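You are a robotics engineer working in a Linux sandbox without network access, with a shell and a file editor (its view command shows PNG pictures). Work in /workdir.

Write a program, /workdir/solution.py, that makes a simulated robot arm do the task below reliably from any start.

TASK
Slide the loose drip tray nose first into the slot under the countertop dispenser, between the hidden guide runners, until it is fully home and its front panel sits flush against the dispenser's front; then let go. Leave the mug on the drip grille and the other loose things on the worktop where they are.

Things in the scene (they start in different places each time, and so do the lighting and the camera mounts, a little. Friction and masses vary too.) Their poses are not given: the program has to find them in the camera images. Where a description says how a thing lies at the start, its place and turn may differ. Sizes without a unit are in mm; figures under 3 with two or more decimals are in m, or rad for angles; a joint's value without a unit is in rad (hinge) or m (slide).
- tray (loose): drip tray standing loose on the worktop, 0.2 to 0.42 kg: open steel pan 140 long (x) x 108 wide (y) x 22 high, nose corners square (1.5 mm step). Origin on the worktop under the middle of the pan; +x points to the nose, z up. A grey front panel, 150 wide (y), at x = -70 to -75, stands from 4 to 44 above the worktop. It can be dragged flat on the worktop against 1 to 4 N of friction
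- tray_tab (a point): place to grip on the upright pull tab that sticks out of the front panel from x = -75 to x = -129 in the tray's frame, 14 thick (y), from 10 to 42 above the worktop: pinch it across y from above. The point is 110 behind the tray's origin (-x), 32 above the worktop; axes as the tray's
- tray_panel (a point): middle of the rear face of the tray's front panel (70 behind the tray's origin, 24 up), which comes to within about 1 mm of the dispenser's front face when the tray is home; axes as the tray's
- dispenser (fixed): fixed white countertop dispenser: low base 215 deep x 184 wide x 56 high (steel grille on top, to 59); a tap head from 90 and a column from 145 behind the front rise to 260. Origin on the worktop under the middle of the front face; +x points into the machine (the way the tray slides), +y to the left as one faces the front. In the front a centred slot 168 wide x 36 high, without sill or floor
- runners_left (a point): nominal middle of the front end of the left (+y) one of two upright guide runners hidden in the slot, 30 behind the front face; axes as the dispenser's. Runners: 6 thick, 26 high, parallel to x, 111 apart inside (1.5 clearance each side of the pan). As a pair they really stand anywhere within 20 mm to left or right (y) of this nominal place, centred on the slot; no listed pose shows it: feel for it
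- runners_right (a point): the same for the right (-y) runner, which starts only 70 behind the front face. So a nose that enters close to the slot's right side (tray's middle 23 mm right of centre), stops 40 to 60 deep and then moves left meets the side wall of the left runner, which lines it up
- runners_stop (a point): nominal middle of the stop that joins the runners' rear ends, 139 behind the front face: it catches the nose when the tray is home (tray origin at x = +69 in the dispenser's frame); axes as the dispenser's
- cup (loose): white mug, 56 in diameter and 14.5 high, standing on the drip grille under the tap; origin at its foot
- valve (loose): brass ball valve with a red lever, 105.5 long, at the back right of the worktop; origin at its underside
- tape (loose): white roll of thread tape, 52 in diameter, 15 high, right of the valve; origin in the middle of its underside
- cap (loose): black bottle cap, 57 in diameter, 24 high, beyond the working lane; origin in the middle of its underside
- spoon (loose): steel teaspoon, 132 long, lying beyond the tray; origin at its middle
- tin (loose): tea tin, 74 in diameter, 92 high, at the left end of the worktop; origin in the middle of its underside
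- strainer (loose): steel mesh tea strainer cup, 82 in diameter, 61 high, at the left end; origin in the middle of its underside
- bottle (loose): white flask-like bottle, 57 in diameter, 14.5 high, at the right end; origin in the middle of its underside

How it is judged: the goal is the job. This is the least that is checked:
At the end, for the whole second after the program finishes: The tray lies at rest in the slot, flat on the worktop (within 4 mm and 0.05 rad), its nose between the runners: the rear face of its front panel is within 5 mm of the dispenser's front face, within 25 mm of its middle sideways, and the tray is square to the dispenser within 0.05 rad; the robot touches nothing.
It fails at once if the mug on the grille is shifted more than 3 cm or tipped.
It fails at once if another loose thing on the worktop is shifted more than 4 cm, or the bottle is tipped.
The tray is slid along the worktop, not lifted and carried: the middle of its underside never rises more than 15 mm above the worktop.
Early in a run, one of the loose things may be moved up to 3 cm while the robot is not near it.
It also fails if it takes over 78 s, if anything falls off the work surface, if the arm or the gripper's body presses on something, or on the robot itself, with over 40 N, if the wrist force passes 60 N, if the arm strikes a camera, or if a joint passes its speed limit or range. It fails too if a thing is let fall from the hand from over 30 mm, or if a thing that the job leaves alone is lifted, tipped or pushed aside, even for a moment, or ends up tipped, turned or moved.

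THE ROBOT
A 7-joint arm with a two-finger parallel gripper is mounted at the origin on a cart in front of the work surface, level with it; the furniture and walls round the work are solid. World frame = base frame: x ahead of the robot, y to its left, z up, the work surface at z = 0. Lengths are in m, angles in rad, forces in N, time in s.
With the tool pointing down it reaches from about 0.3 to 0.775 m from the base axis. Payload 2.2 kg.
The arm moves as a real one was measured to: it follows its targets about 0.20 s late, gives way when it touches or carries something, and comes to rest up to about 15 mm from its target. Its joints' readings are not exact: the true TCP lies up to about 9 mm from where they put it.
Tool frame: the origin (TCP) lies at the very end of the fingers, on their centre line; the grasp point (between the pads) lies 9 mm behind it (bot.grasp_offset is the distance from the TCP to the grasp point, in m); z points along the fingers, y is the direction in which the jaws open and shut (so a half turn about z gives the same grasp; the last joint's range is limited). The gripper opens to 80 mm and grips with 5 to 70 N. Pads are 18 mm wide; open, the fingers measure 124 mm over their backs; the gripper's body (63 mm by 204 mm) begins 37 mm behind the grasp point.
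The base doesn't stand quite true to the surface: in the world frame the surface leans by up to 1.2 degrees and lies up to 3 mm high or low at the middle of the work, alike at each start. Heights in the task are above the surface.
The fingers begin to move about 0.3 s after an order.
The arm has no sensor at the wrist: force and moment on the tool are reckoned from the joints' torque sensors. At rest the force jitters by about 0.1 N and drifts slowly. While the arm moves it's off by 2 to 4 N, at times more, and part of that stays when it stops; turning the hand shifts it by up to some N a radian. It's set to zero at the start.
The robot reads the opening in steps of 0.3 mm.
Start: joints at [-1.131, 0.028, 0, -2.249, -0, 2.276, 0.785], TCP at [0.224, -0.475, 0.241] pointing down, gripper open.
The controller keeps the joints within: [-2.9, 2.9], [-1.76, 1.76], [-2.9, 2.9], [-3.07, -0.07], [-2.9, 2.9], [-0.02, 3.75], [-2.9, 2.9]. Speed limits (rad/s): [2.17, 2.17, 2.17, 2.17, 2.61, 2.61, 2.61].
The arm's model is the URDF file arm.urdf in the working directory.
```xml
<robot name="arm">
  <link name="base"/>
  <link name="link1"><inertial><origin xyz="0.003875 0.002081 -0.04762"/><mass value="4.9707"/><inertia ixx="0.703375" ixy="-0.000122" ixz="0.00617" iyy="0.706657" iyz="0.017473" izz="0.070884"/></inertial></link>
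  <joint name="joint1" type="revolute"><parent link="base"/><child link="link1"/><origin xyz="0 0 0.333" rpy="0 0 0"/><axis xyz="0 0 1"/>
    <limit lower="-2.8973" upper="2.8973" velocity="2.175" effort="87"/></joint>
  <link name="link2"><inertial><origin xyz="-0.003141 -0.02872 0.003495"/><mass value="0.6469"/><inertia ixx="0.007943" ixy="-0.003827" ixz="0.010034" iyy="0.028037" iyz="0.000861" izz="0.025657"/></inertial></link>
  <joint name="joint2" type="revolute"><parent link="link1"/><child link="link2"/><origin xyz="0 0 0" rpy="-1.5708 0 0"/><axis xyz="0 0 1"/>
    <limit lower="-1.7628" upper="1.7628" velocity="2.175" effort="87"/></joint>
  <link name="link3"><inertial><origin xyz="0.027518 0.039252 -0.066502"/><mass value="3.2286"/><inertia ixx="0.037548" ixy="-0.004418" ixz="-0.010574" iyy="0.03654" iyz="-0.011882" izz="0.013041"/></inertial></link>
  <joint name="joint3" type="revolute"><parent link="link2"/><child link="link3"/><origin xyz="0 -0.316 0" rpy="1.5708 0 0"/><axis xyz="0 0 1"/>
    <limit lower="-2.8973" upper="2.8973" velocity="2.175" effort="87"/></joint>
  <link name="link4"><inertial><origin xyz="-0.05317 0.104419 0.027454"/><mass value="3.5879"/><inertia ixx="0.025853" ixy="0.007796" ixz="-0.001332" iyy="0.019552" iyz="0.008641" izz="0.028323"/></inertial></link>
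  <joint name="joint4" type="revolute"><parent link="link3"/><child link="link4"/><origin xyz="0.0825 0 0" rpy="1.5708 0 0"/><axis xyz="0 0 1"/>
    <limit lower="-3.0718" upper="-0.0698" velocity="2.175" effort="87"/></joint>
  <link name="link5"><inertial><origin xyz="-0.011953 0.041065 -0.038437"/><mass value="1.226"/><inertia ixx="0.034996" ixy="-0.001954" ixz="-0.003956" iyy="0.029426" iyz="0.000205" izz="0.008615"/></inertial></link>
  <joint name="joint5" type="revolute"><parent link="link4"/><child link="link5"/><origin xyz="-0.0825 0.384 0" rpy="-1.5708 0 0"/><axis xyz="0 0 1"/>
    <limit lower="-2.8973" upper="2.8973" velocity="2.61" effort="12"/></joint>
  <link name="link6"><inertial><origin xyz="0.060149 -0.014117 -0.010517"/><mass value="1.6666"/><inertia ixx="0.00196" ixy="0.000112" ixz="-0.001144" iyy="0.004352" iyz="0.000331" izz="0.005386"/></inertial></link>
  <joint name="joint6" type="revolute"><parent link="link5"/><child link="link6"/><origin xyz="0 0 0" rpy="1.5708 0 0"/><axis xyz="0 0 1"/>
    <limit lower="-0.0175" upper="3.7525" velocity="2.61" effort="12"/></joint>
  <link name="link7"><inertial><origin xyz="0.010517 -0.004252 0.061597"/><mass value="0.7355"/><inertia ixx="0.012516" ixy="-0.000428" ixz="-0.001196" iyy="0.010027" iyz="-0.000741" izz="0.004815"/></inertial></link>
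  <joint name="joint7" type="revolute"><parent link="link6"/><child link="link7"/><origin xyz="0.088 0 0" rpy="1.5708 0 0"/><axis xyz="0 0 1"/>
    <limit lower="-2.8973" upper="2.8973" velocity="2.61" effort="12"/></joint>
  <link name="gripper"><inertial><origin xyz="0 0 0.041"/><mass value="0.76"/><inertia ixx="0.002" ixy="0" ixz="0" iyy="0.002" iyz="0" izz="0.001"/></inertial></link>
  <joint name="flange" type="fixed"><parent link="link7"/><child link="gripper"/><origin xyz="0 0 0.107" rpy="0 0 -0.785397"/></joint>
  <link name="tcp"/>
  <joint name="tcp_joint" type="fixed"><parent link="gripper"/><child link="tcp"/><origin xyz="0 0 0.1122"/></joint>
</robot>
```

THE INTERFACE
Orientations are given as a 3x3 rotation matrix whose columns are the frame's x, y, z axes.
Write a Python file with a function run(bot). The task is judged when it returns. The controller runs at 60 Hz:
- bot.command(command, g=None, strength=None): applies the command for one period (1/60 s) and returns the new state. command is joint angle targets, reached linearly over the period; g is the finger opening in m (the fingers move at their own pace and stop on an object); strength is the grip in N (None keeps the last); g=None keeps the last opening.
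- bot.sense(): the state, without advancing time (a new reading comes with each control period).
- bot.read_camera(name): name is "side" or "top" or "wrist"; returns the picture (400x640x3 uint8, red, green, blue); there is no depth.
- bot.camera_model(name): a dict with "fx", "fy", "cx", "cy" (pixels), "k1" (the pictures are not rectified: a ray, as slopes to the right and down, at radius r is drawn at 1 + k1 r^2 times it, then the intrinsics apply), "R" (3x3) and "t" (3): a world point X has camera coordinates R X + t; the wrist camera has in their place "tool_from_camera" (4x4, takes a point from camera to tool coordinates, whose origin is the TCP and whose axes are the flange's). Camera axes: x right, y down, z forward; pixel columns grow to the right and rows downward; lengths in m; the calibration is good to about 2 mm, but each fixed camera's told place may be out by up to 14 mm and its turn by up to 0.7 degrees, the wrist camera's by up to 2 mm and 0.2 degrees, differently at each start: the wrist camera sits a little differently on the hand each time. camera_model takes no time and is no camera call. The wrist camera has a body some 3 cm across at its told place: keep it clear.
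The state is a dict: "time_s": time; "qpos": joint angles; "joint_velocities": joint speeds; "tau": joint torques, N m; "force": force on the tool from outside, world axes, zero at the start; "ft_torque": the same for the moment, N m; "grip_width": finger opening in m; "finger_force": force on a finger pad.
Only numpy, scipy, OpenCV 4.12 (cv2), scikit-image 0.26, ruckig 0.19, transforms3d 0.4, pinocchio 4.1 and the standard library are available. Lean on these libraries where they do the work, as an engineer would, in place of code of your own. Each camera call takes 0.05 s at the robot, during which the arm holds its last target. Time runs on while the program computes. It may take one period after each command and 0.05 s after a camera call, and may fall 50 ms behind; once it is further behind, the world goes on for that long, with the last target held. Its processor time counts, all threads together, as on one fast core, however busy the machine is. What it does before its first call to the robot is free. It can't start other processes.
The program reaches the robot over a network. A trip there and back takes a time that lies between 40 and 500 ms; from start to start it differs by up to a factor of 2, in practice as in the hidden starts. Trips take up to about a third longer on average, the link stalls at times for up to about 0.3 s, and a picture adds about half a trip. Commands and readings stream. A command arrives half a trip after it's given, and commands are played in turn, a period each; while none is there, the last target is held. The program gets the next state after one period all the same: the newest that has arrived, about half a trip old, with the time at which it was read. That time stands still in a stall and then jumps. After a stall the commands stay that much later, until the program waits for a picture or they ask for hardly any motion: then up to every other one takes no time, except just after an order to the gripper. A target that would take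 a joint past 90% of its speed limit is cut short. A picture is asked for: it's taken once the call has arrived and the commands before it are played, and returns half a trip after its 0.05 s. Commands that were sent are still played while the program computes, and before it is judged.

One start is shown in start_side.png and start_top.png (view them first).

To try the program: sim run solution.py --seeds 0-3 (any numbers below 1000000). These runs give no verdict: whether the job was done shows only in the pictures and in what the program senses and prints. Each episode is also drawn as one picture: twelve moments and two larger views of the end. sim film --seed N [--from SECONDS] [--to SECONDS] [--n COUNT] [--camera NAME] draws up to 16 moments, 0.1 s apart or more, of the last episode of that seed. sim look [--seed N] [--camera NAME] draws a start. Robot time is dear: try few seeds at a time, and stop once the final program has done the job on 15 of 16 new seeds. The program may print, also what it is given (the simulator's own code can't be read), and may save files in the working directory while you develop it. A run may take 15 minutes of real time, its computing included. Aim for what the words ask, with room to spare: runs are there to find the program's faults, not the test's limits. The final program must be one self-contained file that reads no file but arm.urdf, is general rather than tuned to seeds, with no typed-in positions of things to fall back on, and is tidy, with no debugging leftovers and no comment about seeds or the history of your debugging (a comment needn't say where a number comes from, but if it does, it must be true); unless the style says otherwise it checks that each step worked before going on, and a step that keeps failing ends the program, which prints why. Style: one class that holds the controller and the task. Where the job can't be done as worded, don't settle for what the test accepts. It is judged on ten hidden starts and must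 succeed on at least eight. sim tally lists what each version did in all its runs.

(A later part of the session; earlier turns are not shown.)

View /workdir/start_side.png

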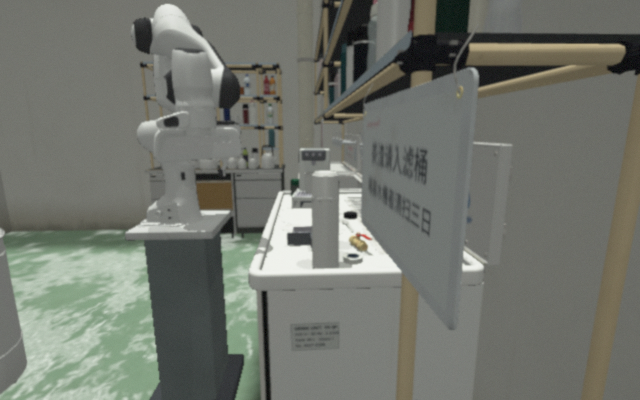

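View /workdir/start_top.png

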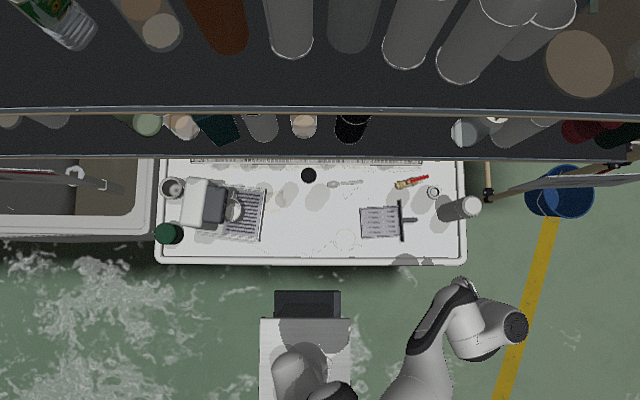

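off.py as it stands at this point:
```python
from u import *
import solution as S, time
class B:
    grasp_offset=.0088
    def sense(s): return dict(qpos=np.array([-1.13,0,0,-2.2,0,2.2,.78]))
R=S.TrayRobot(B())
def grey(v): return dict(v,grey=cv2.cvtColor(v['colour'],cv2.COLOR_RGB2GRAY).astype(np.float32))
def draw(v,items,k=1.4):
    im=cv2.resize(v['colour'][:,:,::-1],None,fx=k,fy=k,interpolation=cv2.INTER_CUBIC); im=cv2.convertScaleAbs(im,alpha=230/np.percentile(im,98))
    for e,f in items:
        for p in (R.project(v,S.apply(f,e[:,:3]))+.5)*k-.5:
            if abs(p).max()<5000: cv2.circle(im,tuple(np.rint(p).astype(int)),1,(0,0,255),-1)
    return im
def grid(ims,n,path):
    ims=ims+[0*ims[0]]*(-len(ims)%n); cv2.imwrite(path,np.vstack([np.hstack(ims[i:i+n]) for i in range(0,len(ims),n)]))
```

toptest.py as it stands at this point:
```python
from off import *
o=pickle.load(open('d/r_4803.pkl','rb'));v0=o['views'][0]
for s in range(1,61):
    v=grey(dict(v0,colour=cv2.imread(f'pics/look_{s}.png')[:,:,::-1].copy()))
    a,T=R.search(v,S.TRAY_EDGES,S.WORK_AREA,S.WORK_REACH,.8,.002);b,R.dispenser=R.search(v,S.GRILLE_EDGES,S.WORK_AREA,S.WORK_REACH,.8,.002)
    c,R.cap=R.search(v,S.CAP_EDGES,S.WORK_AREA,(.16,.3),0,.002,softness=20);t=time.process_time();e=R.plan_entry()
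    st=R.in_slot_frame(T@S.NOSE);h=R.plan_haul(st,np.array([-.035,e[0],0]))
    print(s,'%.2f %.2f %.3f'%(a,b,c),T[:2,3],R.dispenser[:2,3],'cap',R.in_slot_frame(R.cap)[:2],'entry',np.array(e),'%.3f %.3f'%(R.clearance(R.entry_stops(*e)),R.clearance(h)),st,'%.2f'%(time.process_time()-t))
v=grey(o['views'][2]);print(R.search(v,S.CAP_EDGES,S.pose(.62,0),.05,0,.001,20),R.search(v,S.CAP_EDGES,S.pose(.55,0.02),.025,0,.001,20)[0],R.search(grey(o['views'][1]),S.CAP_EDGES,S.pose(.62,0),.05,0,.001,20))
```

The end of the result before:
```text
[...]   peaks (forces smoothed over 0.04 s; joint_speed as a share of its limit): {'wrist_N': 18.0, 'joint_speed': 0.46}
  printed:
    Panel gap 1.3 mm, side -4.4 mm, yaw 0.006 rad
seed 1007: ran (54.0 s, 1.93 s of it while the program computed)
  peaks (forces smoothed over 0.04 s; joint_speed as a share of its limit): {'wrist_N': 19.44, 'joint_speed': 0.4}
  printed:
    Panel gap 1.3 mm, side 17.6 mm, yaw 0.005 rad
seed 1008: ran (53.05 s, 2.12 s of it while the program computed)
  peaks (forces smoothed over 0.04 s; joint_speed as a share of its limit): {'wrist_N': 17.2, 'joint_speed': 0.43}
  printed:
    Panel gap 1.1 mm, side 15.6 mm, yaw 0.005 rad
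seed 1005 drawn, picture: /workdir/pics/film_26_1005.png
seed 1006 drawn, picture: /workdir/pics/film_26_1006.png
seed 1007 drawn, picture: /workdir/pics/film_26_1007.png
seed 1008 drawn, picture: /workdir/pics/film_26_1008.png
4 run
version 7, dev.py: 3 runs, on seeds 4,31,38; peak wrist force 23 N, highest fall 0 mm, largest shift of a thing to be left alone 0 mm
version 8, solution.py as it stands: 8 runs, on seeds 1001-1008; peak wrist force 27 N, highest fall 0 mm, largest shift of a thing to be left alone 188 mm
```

```bash
cd /workdir && for s in $(seq 1001 1008); do sim look --seed $s --camera top >/dev/null; done; python3 - <<'E'
from off import *
import glob
ims=[]
for s in range(1001,1009):
    a=cv2.resize(cv2.imread(f'pics/look_{s}.png')[140:280,140:500],(720,280),interpolation=cv2.INTER_CUBIC);cv2.putText(a,str(s),(2,20),0,.7,(0,255,255))
    f=cv2.imread(glob.glob(f'pics/film_*_{s}.png')[0])
    ims.append(np.hstack([a,cv2.resize(f[840:980,730:1090],(720,280),interpolation=cv2.INTER_CUBIC),cv2.resize(f[675:,:600],(373,280))]))
grid(ims,1,'m.png')
E
```

View /workdir/m.png

```text
[ WARN:0@0.344] global loadsave.cpp:275 findDecoder imread_('pics/look_1001.png'): can't open/read file: check file path/integrity
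Traceback (most recent call last):
  File "<stdin>", line 5, in <module>
TypeError: 'NoneType' object is not subscriptable
```

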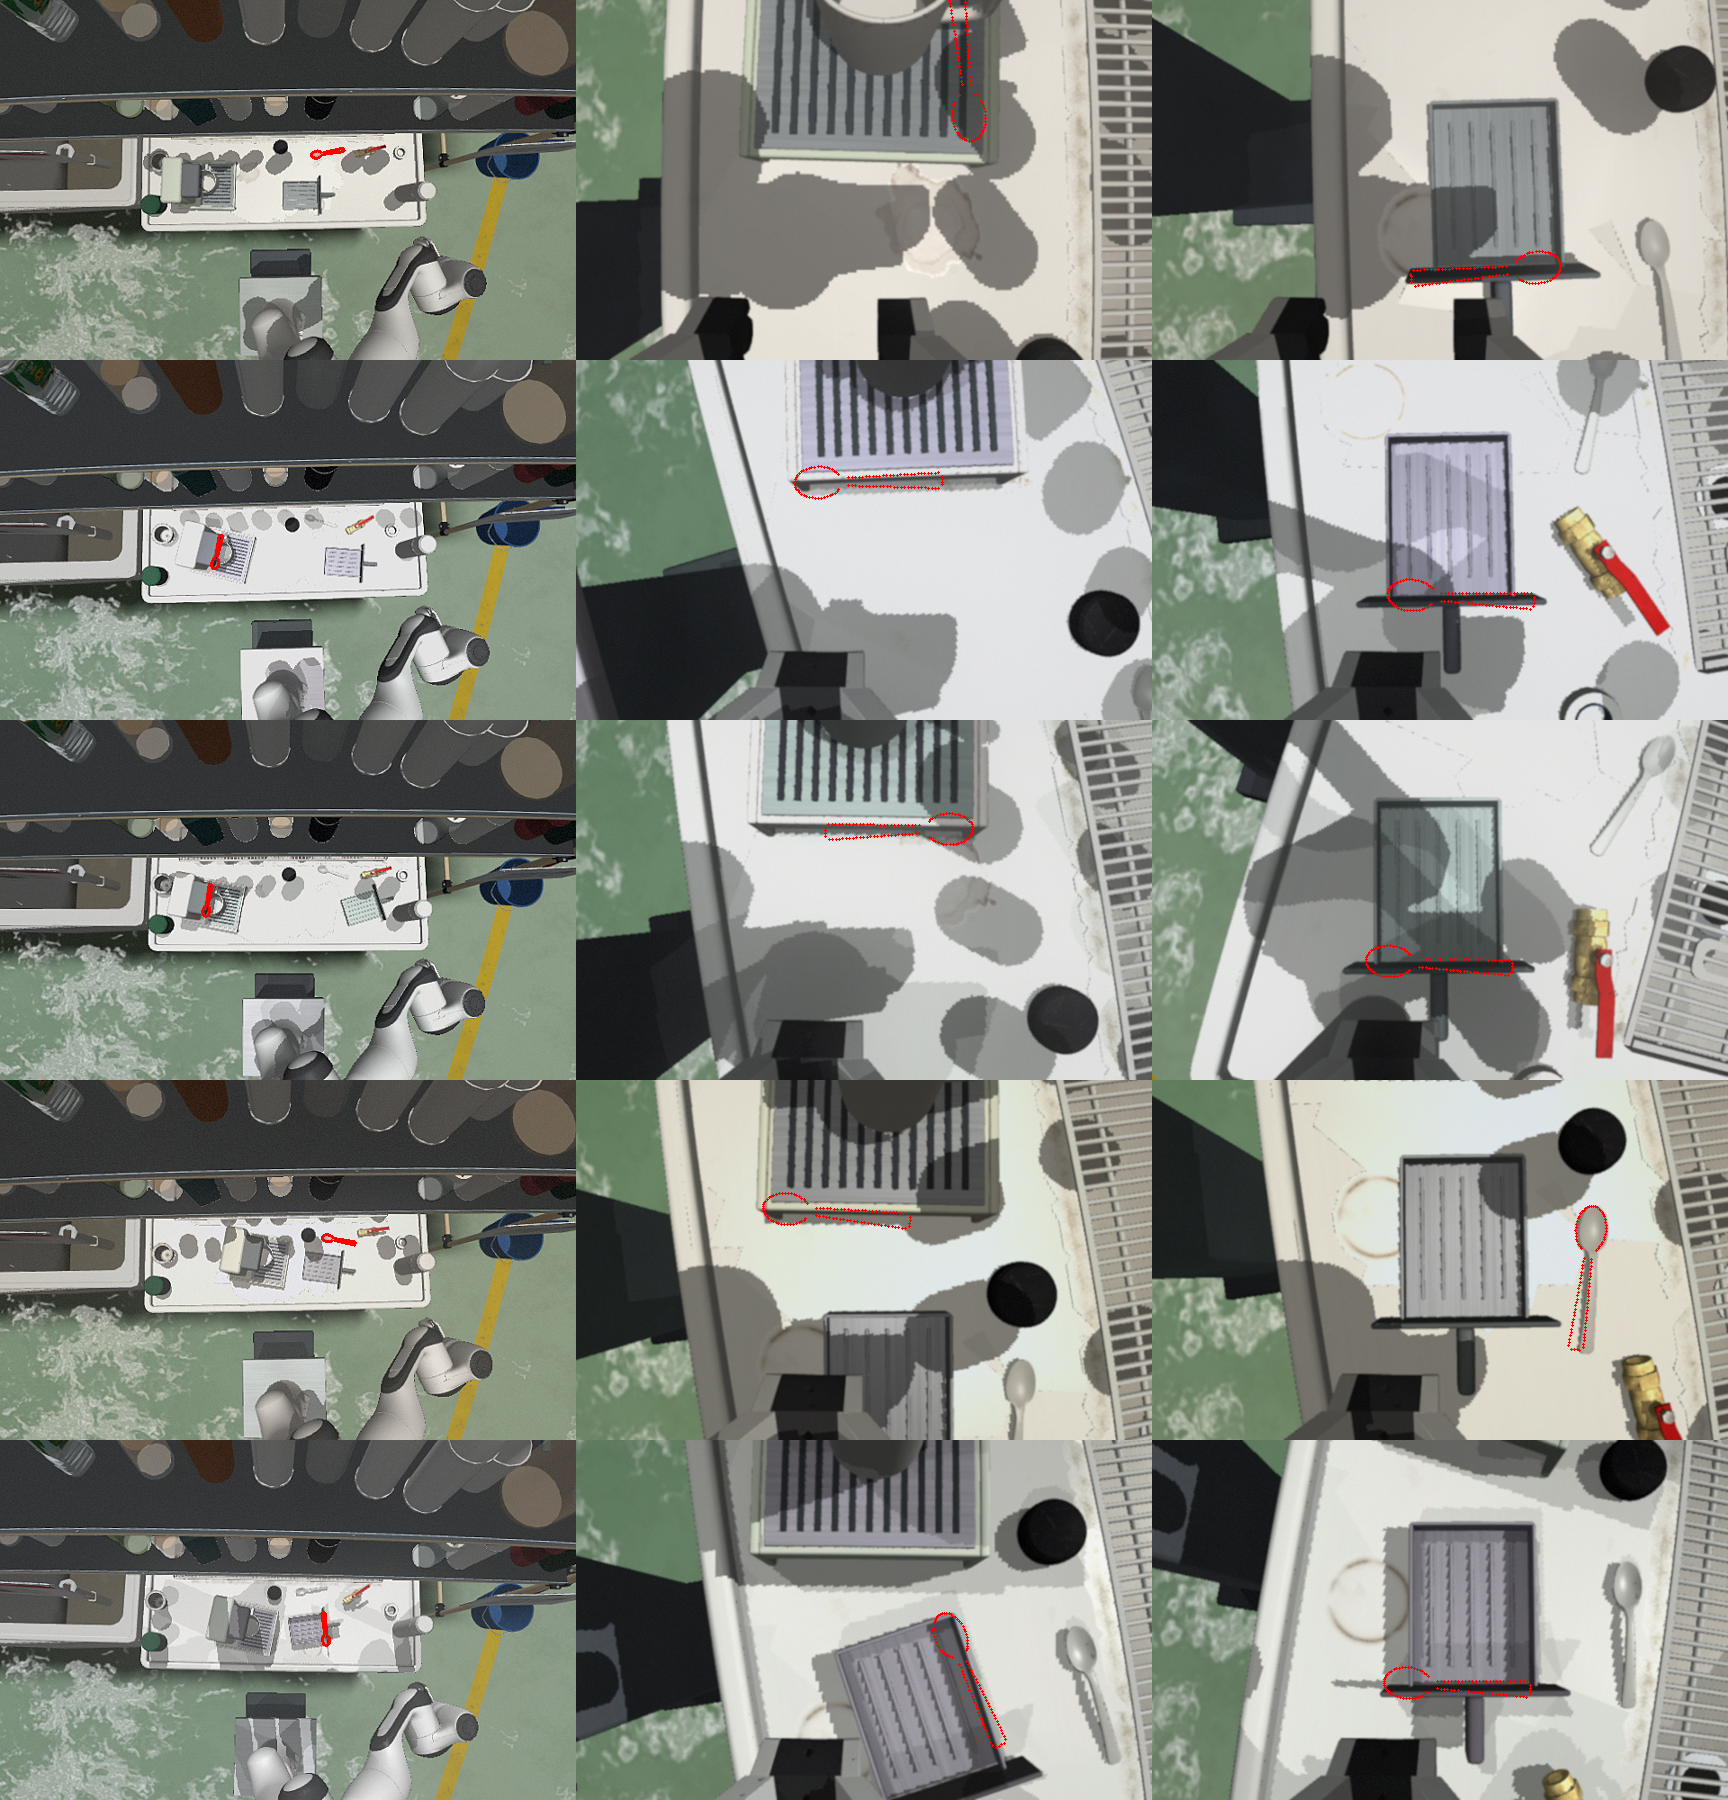

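```bash
cd /workdir && ls pics | grep look | sort -V | tail -9; python3 - <<'E'
from off import *
import glob
ims=[]
for k,s in enumerate(range(1001,1009)):
    a=cv2.resize(cv2.imread(f'pics/look_{61+k}.png')[140:280,140:500],(720,280),interpolation=cv2.INTER_CUBIC);cv2.putText(a,str(s),(2,20),0,.7,(0,255,255))
    f=cv2.imread(glob.glob(f'pics/film_*_{s}.png')[0])
    ims.append(np.hstack([a,cv2.resize(f[840:980,730:1090],(720,280),interpolation=cv2.INTER_CUBIC),cv2.resize(f[675:,:600],(373,280))]))
grid(ims,1,'m.png')
E
```

View /workdir/m.png

```text
look_60.png
look_61.png
look_62.png
look_63.png
look_64.png
look_65.png
look_66.png
look_67.png
look_68.png
```

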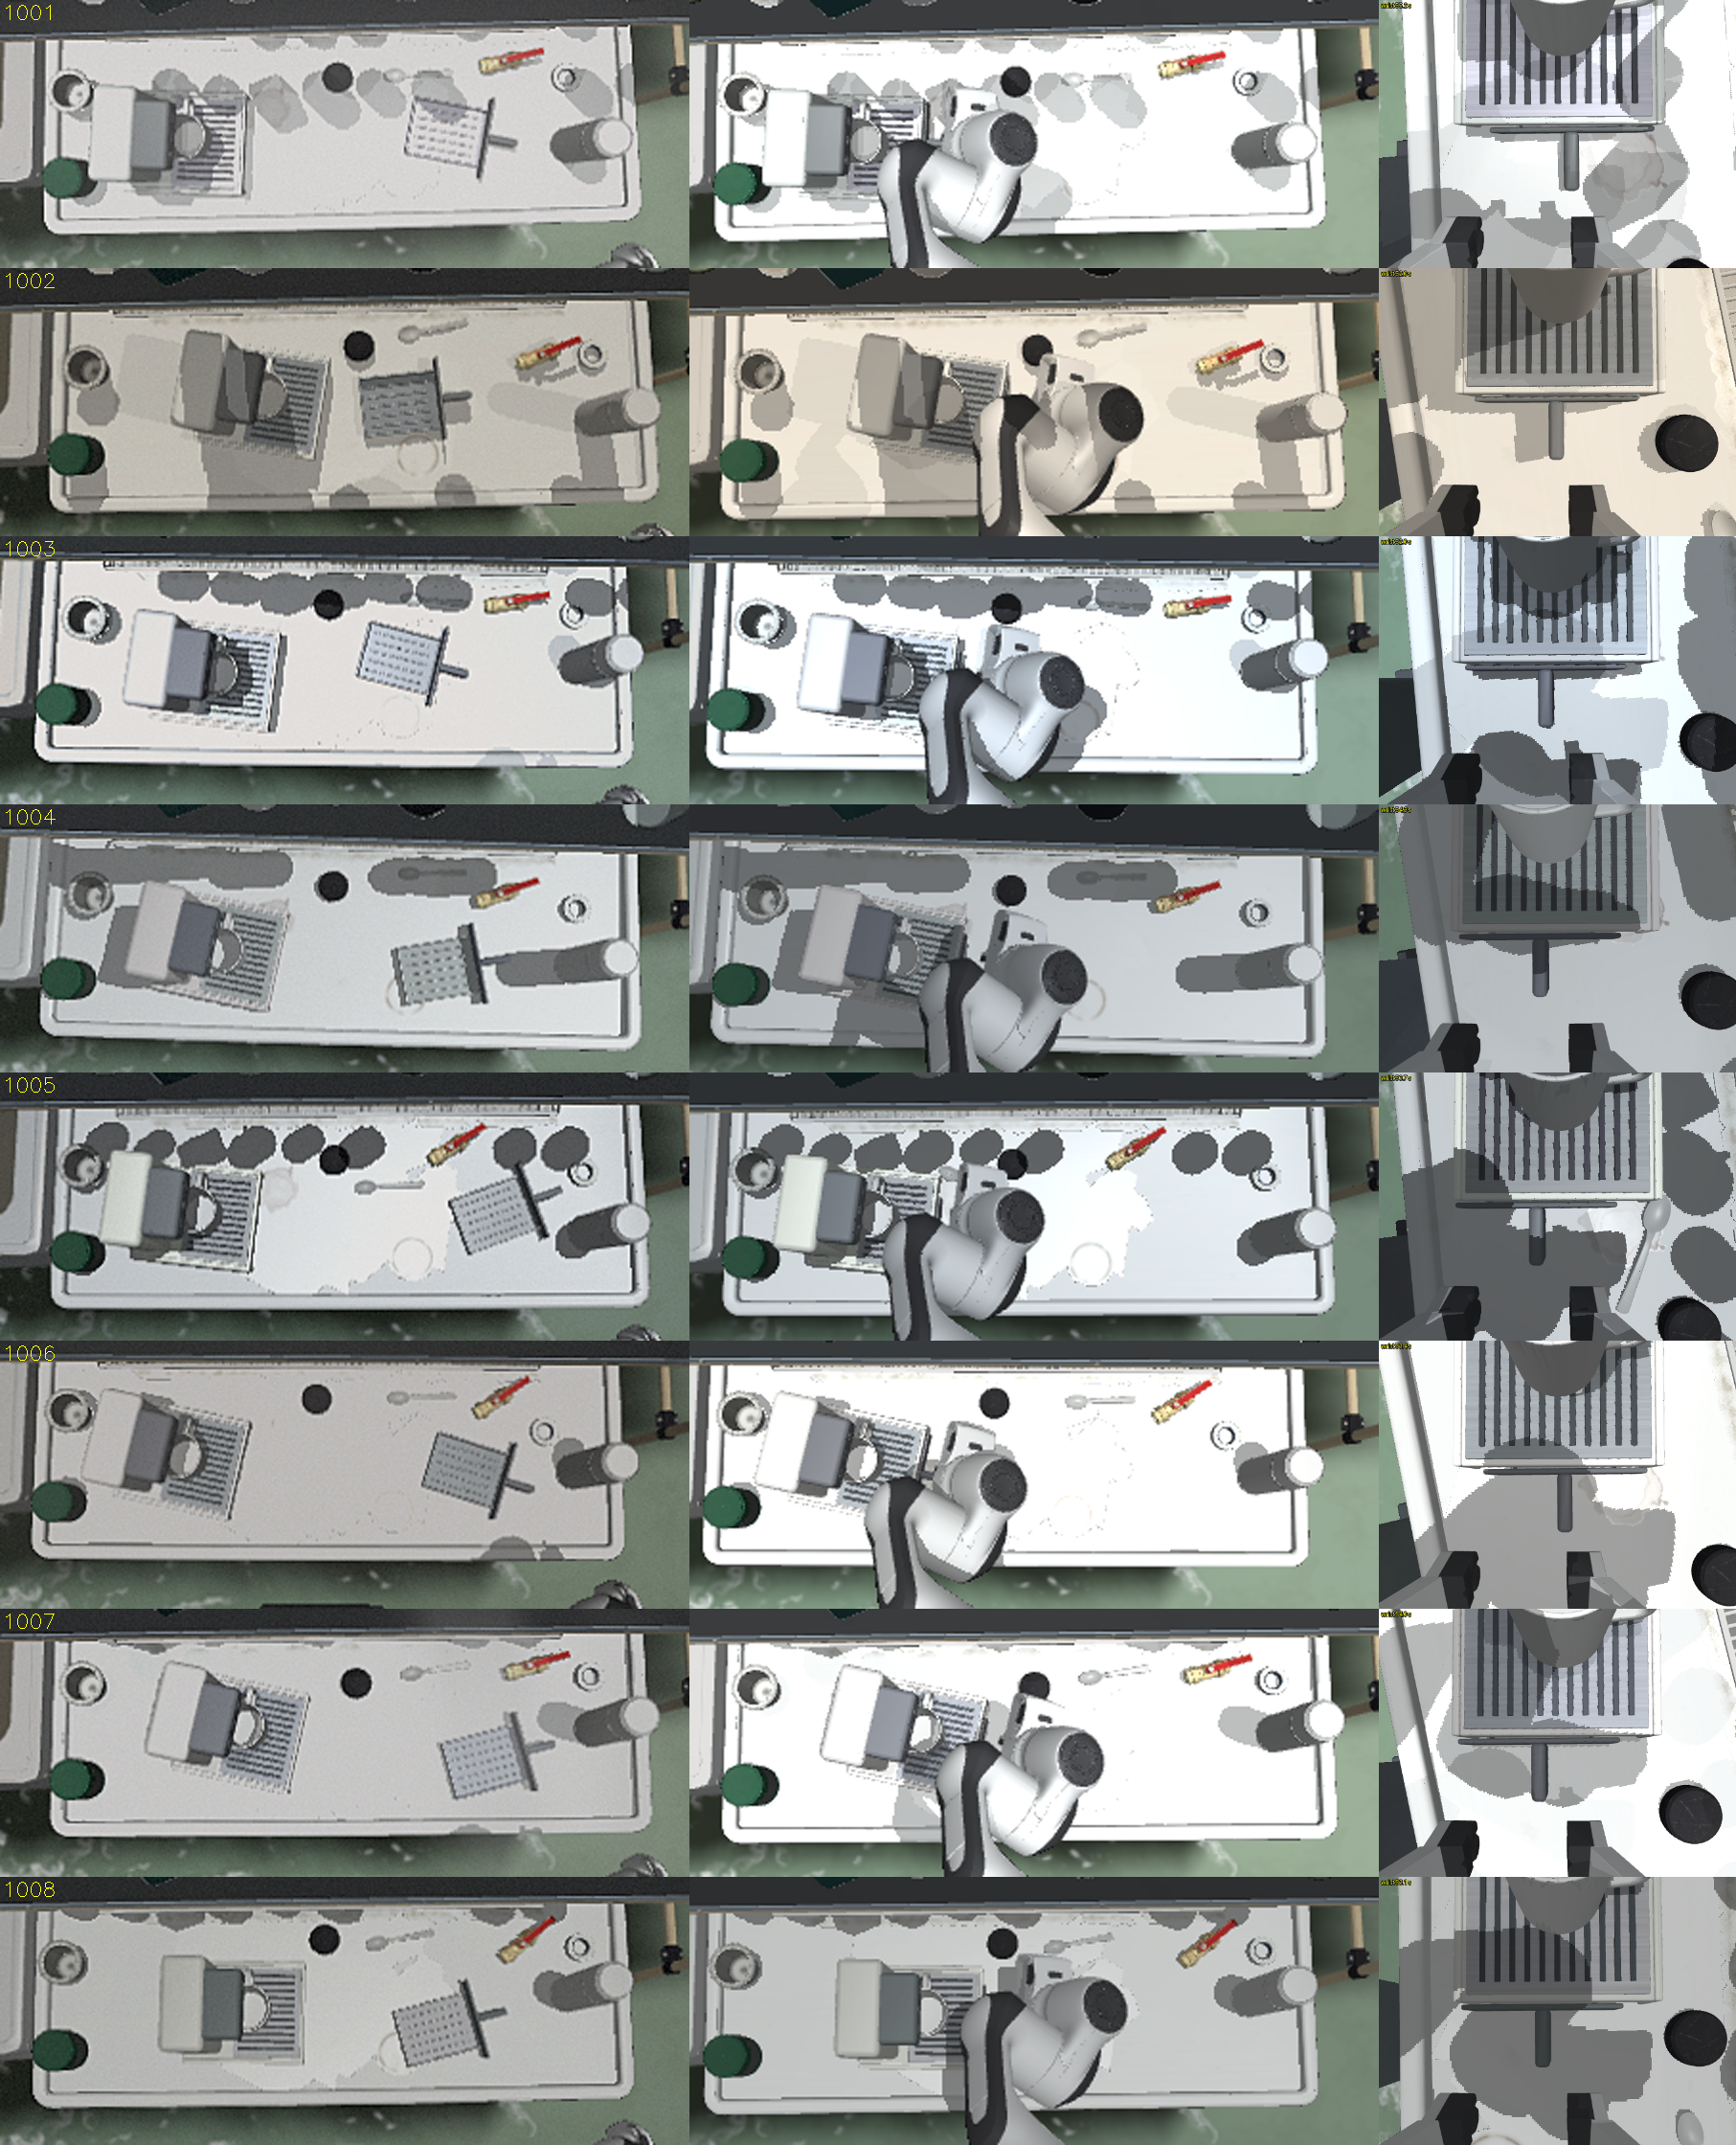

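```bash
cd /workdir && mkdir -p looks && for k in $(seq 1 60); do cp pics/look_$k.png looks/$k.png; done; for k in $(seq 1 8); do cp pics/look_$((60+k)).png looks/$((1000+k)).png; done
for s in $(seq 61 240); do p=$(sim look --seed $s --camera top | sed 's/picture: //'); cp $p looks/$s.png; done
python3 - <<'E'
from off import *
ims=[]
for s in range(61,241):
    a=cv2.imread(f'looks/{s}.png')[150:275,150:480].copy();cv2.putText(a,str(s),(2,122),0,.4,(0,0,255));ims.append(a)
grid(ims[:90],6,'m0.png');grid(ims[90:],6,'m1.png')
E
cat solution.py suffix.py > dev.py; sim run dev.py --seeds 1004
```

View /workdir/m0.png

View /workdir/m1.png

```text
seed 1004: ran (53.96 s, 2.3 s of it while the program computed)
  peaks (forces smoothed over 0.04 s; joint_speed as a share of its limit): {'wrist_N': 26.57, 'joint_speed': 0.43}
  printed:
    5.0 351 [0.81, 1.0, 0.81, 1.0] [0.4891 0.0874 0.0011] -0.17 d [-0.0029  0.0094  0.0011 -0.0097] cpu 0.33
    7.9 213 [0.85, 0.88, 0.9] [ 0.4501 -0.2131  0.0044] 0.198 d [-0.017  -0.0144  0.0034  0.0379] cpu 0.68
    entry [-0.018 -0.027] valve 33 cap [-0.069 -0.16 ] clear 0.032 start [-0.2374  0.0128  0.3676]
    13.9 fingers 0.0021 err [ 0.001   0.0026 -0.0088  0.0046  0.0023  0.0036]
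    15.3 slide [-0.1868  0.0151  0.2757] False nose [-0.2113  0.0096  0.3137] load 4.68
    17.4 slide [-0.035 -0.018  0.   ] False nose [-0.0535 -0.0111  0.0369] load 3.47
    at release [-0.0351 -0.0164 -0.0015] 2.8
    20.2 fingers 0.0401 err [-0.0002  0.0001 -0.0002  0.      0.0001  0.0008]
    23.6 213 [0.75, 0.85, 0.85] [ 0.4881 -0.016   0.0038] -0.177 d [ 0.0007  0.003   0.001  -0.0058] cpu 0.24
    27.8 fingers 0.0137 err [-0.0016  0.0004 -0.0014  0.0004  0.0019 -0.0016]
    28.6 slide [-0.0321 -0.018   0.    ] False nose [-0.0322 -0.0182 -0.0042] load -1.58
    30.4 slide [ 0.006 -0.018  0.   ] False nose [-0.0024 -0.0208 -0.0004] load 3.02
    31.6 slide [ 0.022 -0.027  0.   ] False nose [ 0.0148 -0.0238  0.0002] load 0.34
    33.3 slide [ 0.055 -0.027  0.   ] False nose [ 0.0466 -0.0277 -0.0011] load 1.75
    39.8 slide [0.055 0.065 0.   ] True nose [ 0.0527  0.0182 -0.0355] load -0.57
    40.8 slide [0.055  0.0182 0.    ] False nose [ 0.0532  0.0191 -0.0274] load 0.94
    45.8 slide [0.179  0.0182 0.    ] True nose [0.1456 0.0186 0.0071] load 14.23
    at release [0.1456 0.0185 0.0063] 17.4
    49.0 fingers 0.0401 err [ 0.0018  0.0005 -0.0015  0.0004  0.0034 -0.0125]
    52.1 124 [0.85, 0.85, 0.85] [0.4861 0.1598 0.0026] -0.162 d [ 0.002  -0.0051  0.002   0.0015] cpu 0.18
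    52.1 351 [0.99, 0.99, 0.99, 0.99] [0.4896 0.0893 0.0036] -0.168 d [0.0004 0.002  0.0025 0.0015] cpu 0.21
    Panel gap 1.1 mm, side 15.7 mm, yaw 0.006 rad
    tag 8d1b end 52.1
seed 1004 drawn, picture: /workdir/pics/film_27_1004.png
1 run
```

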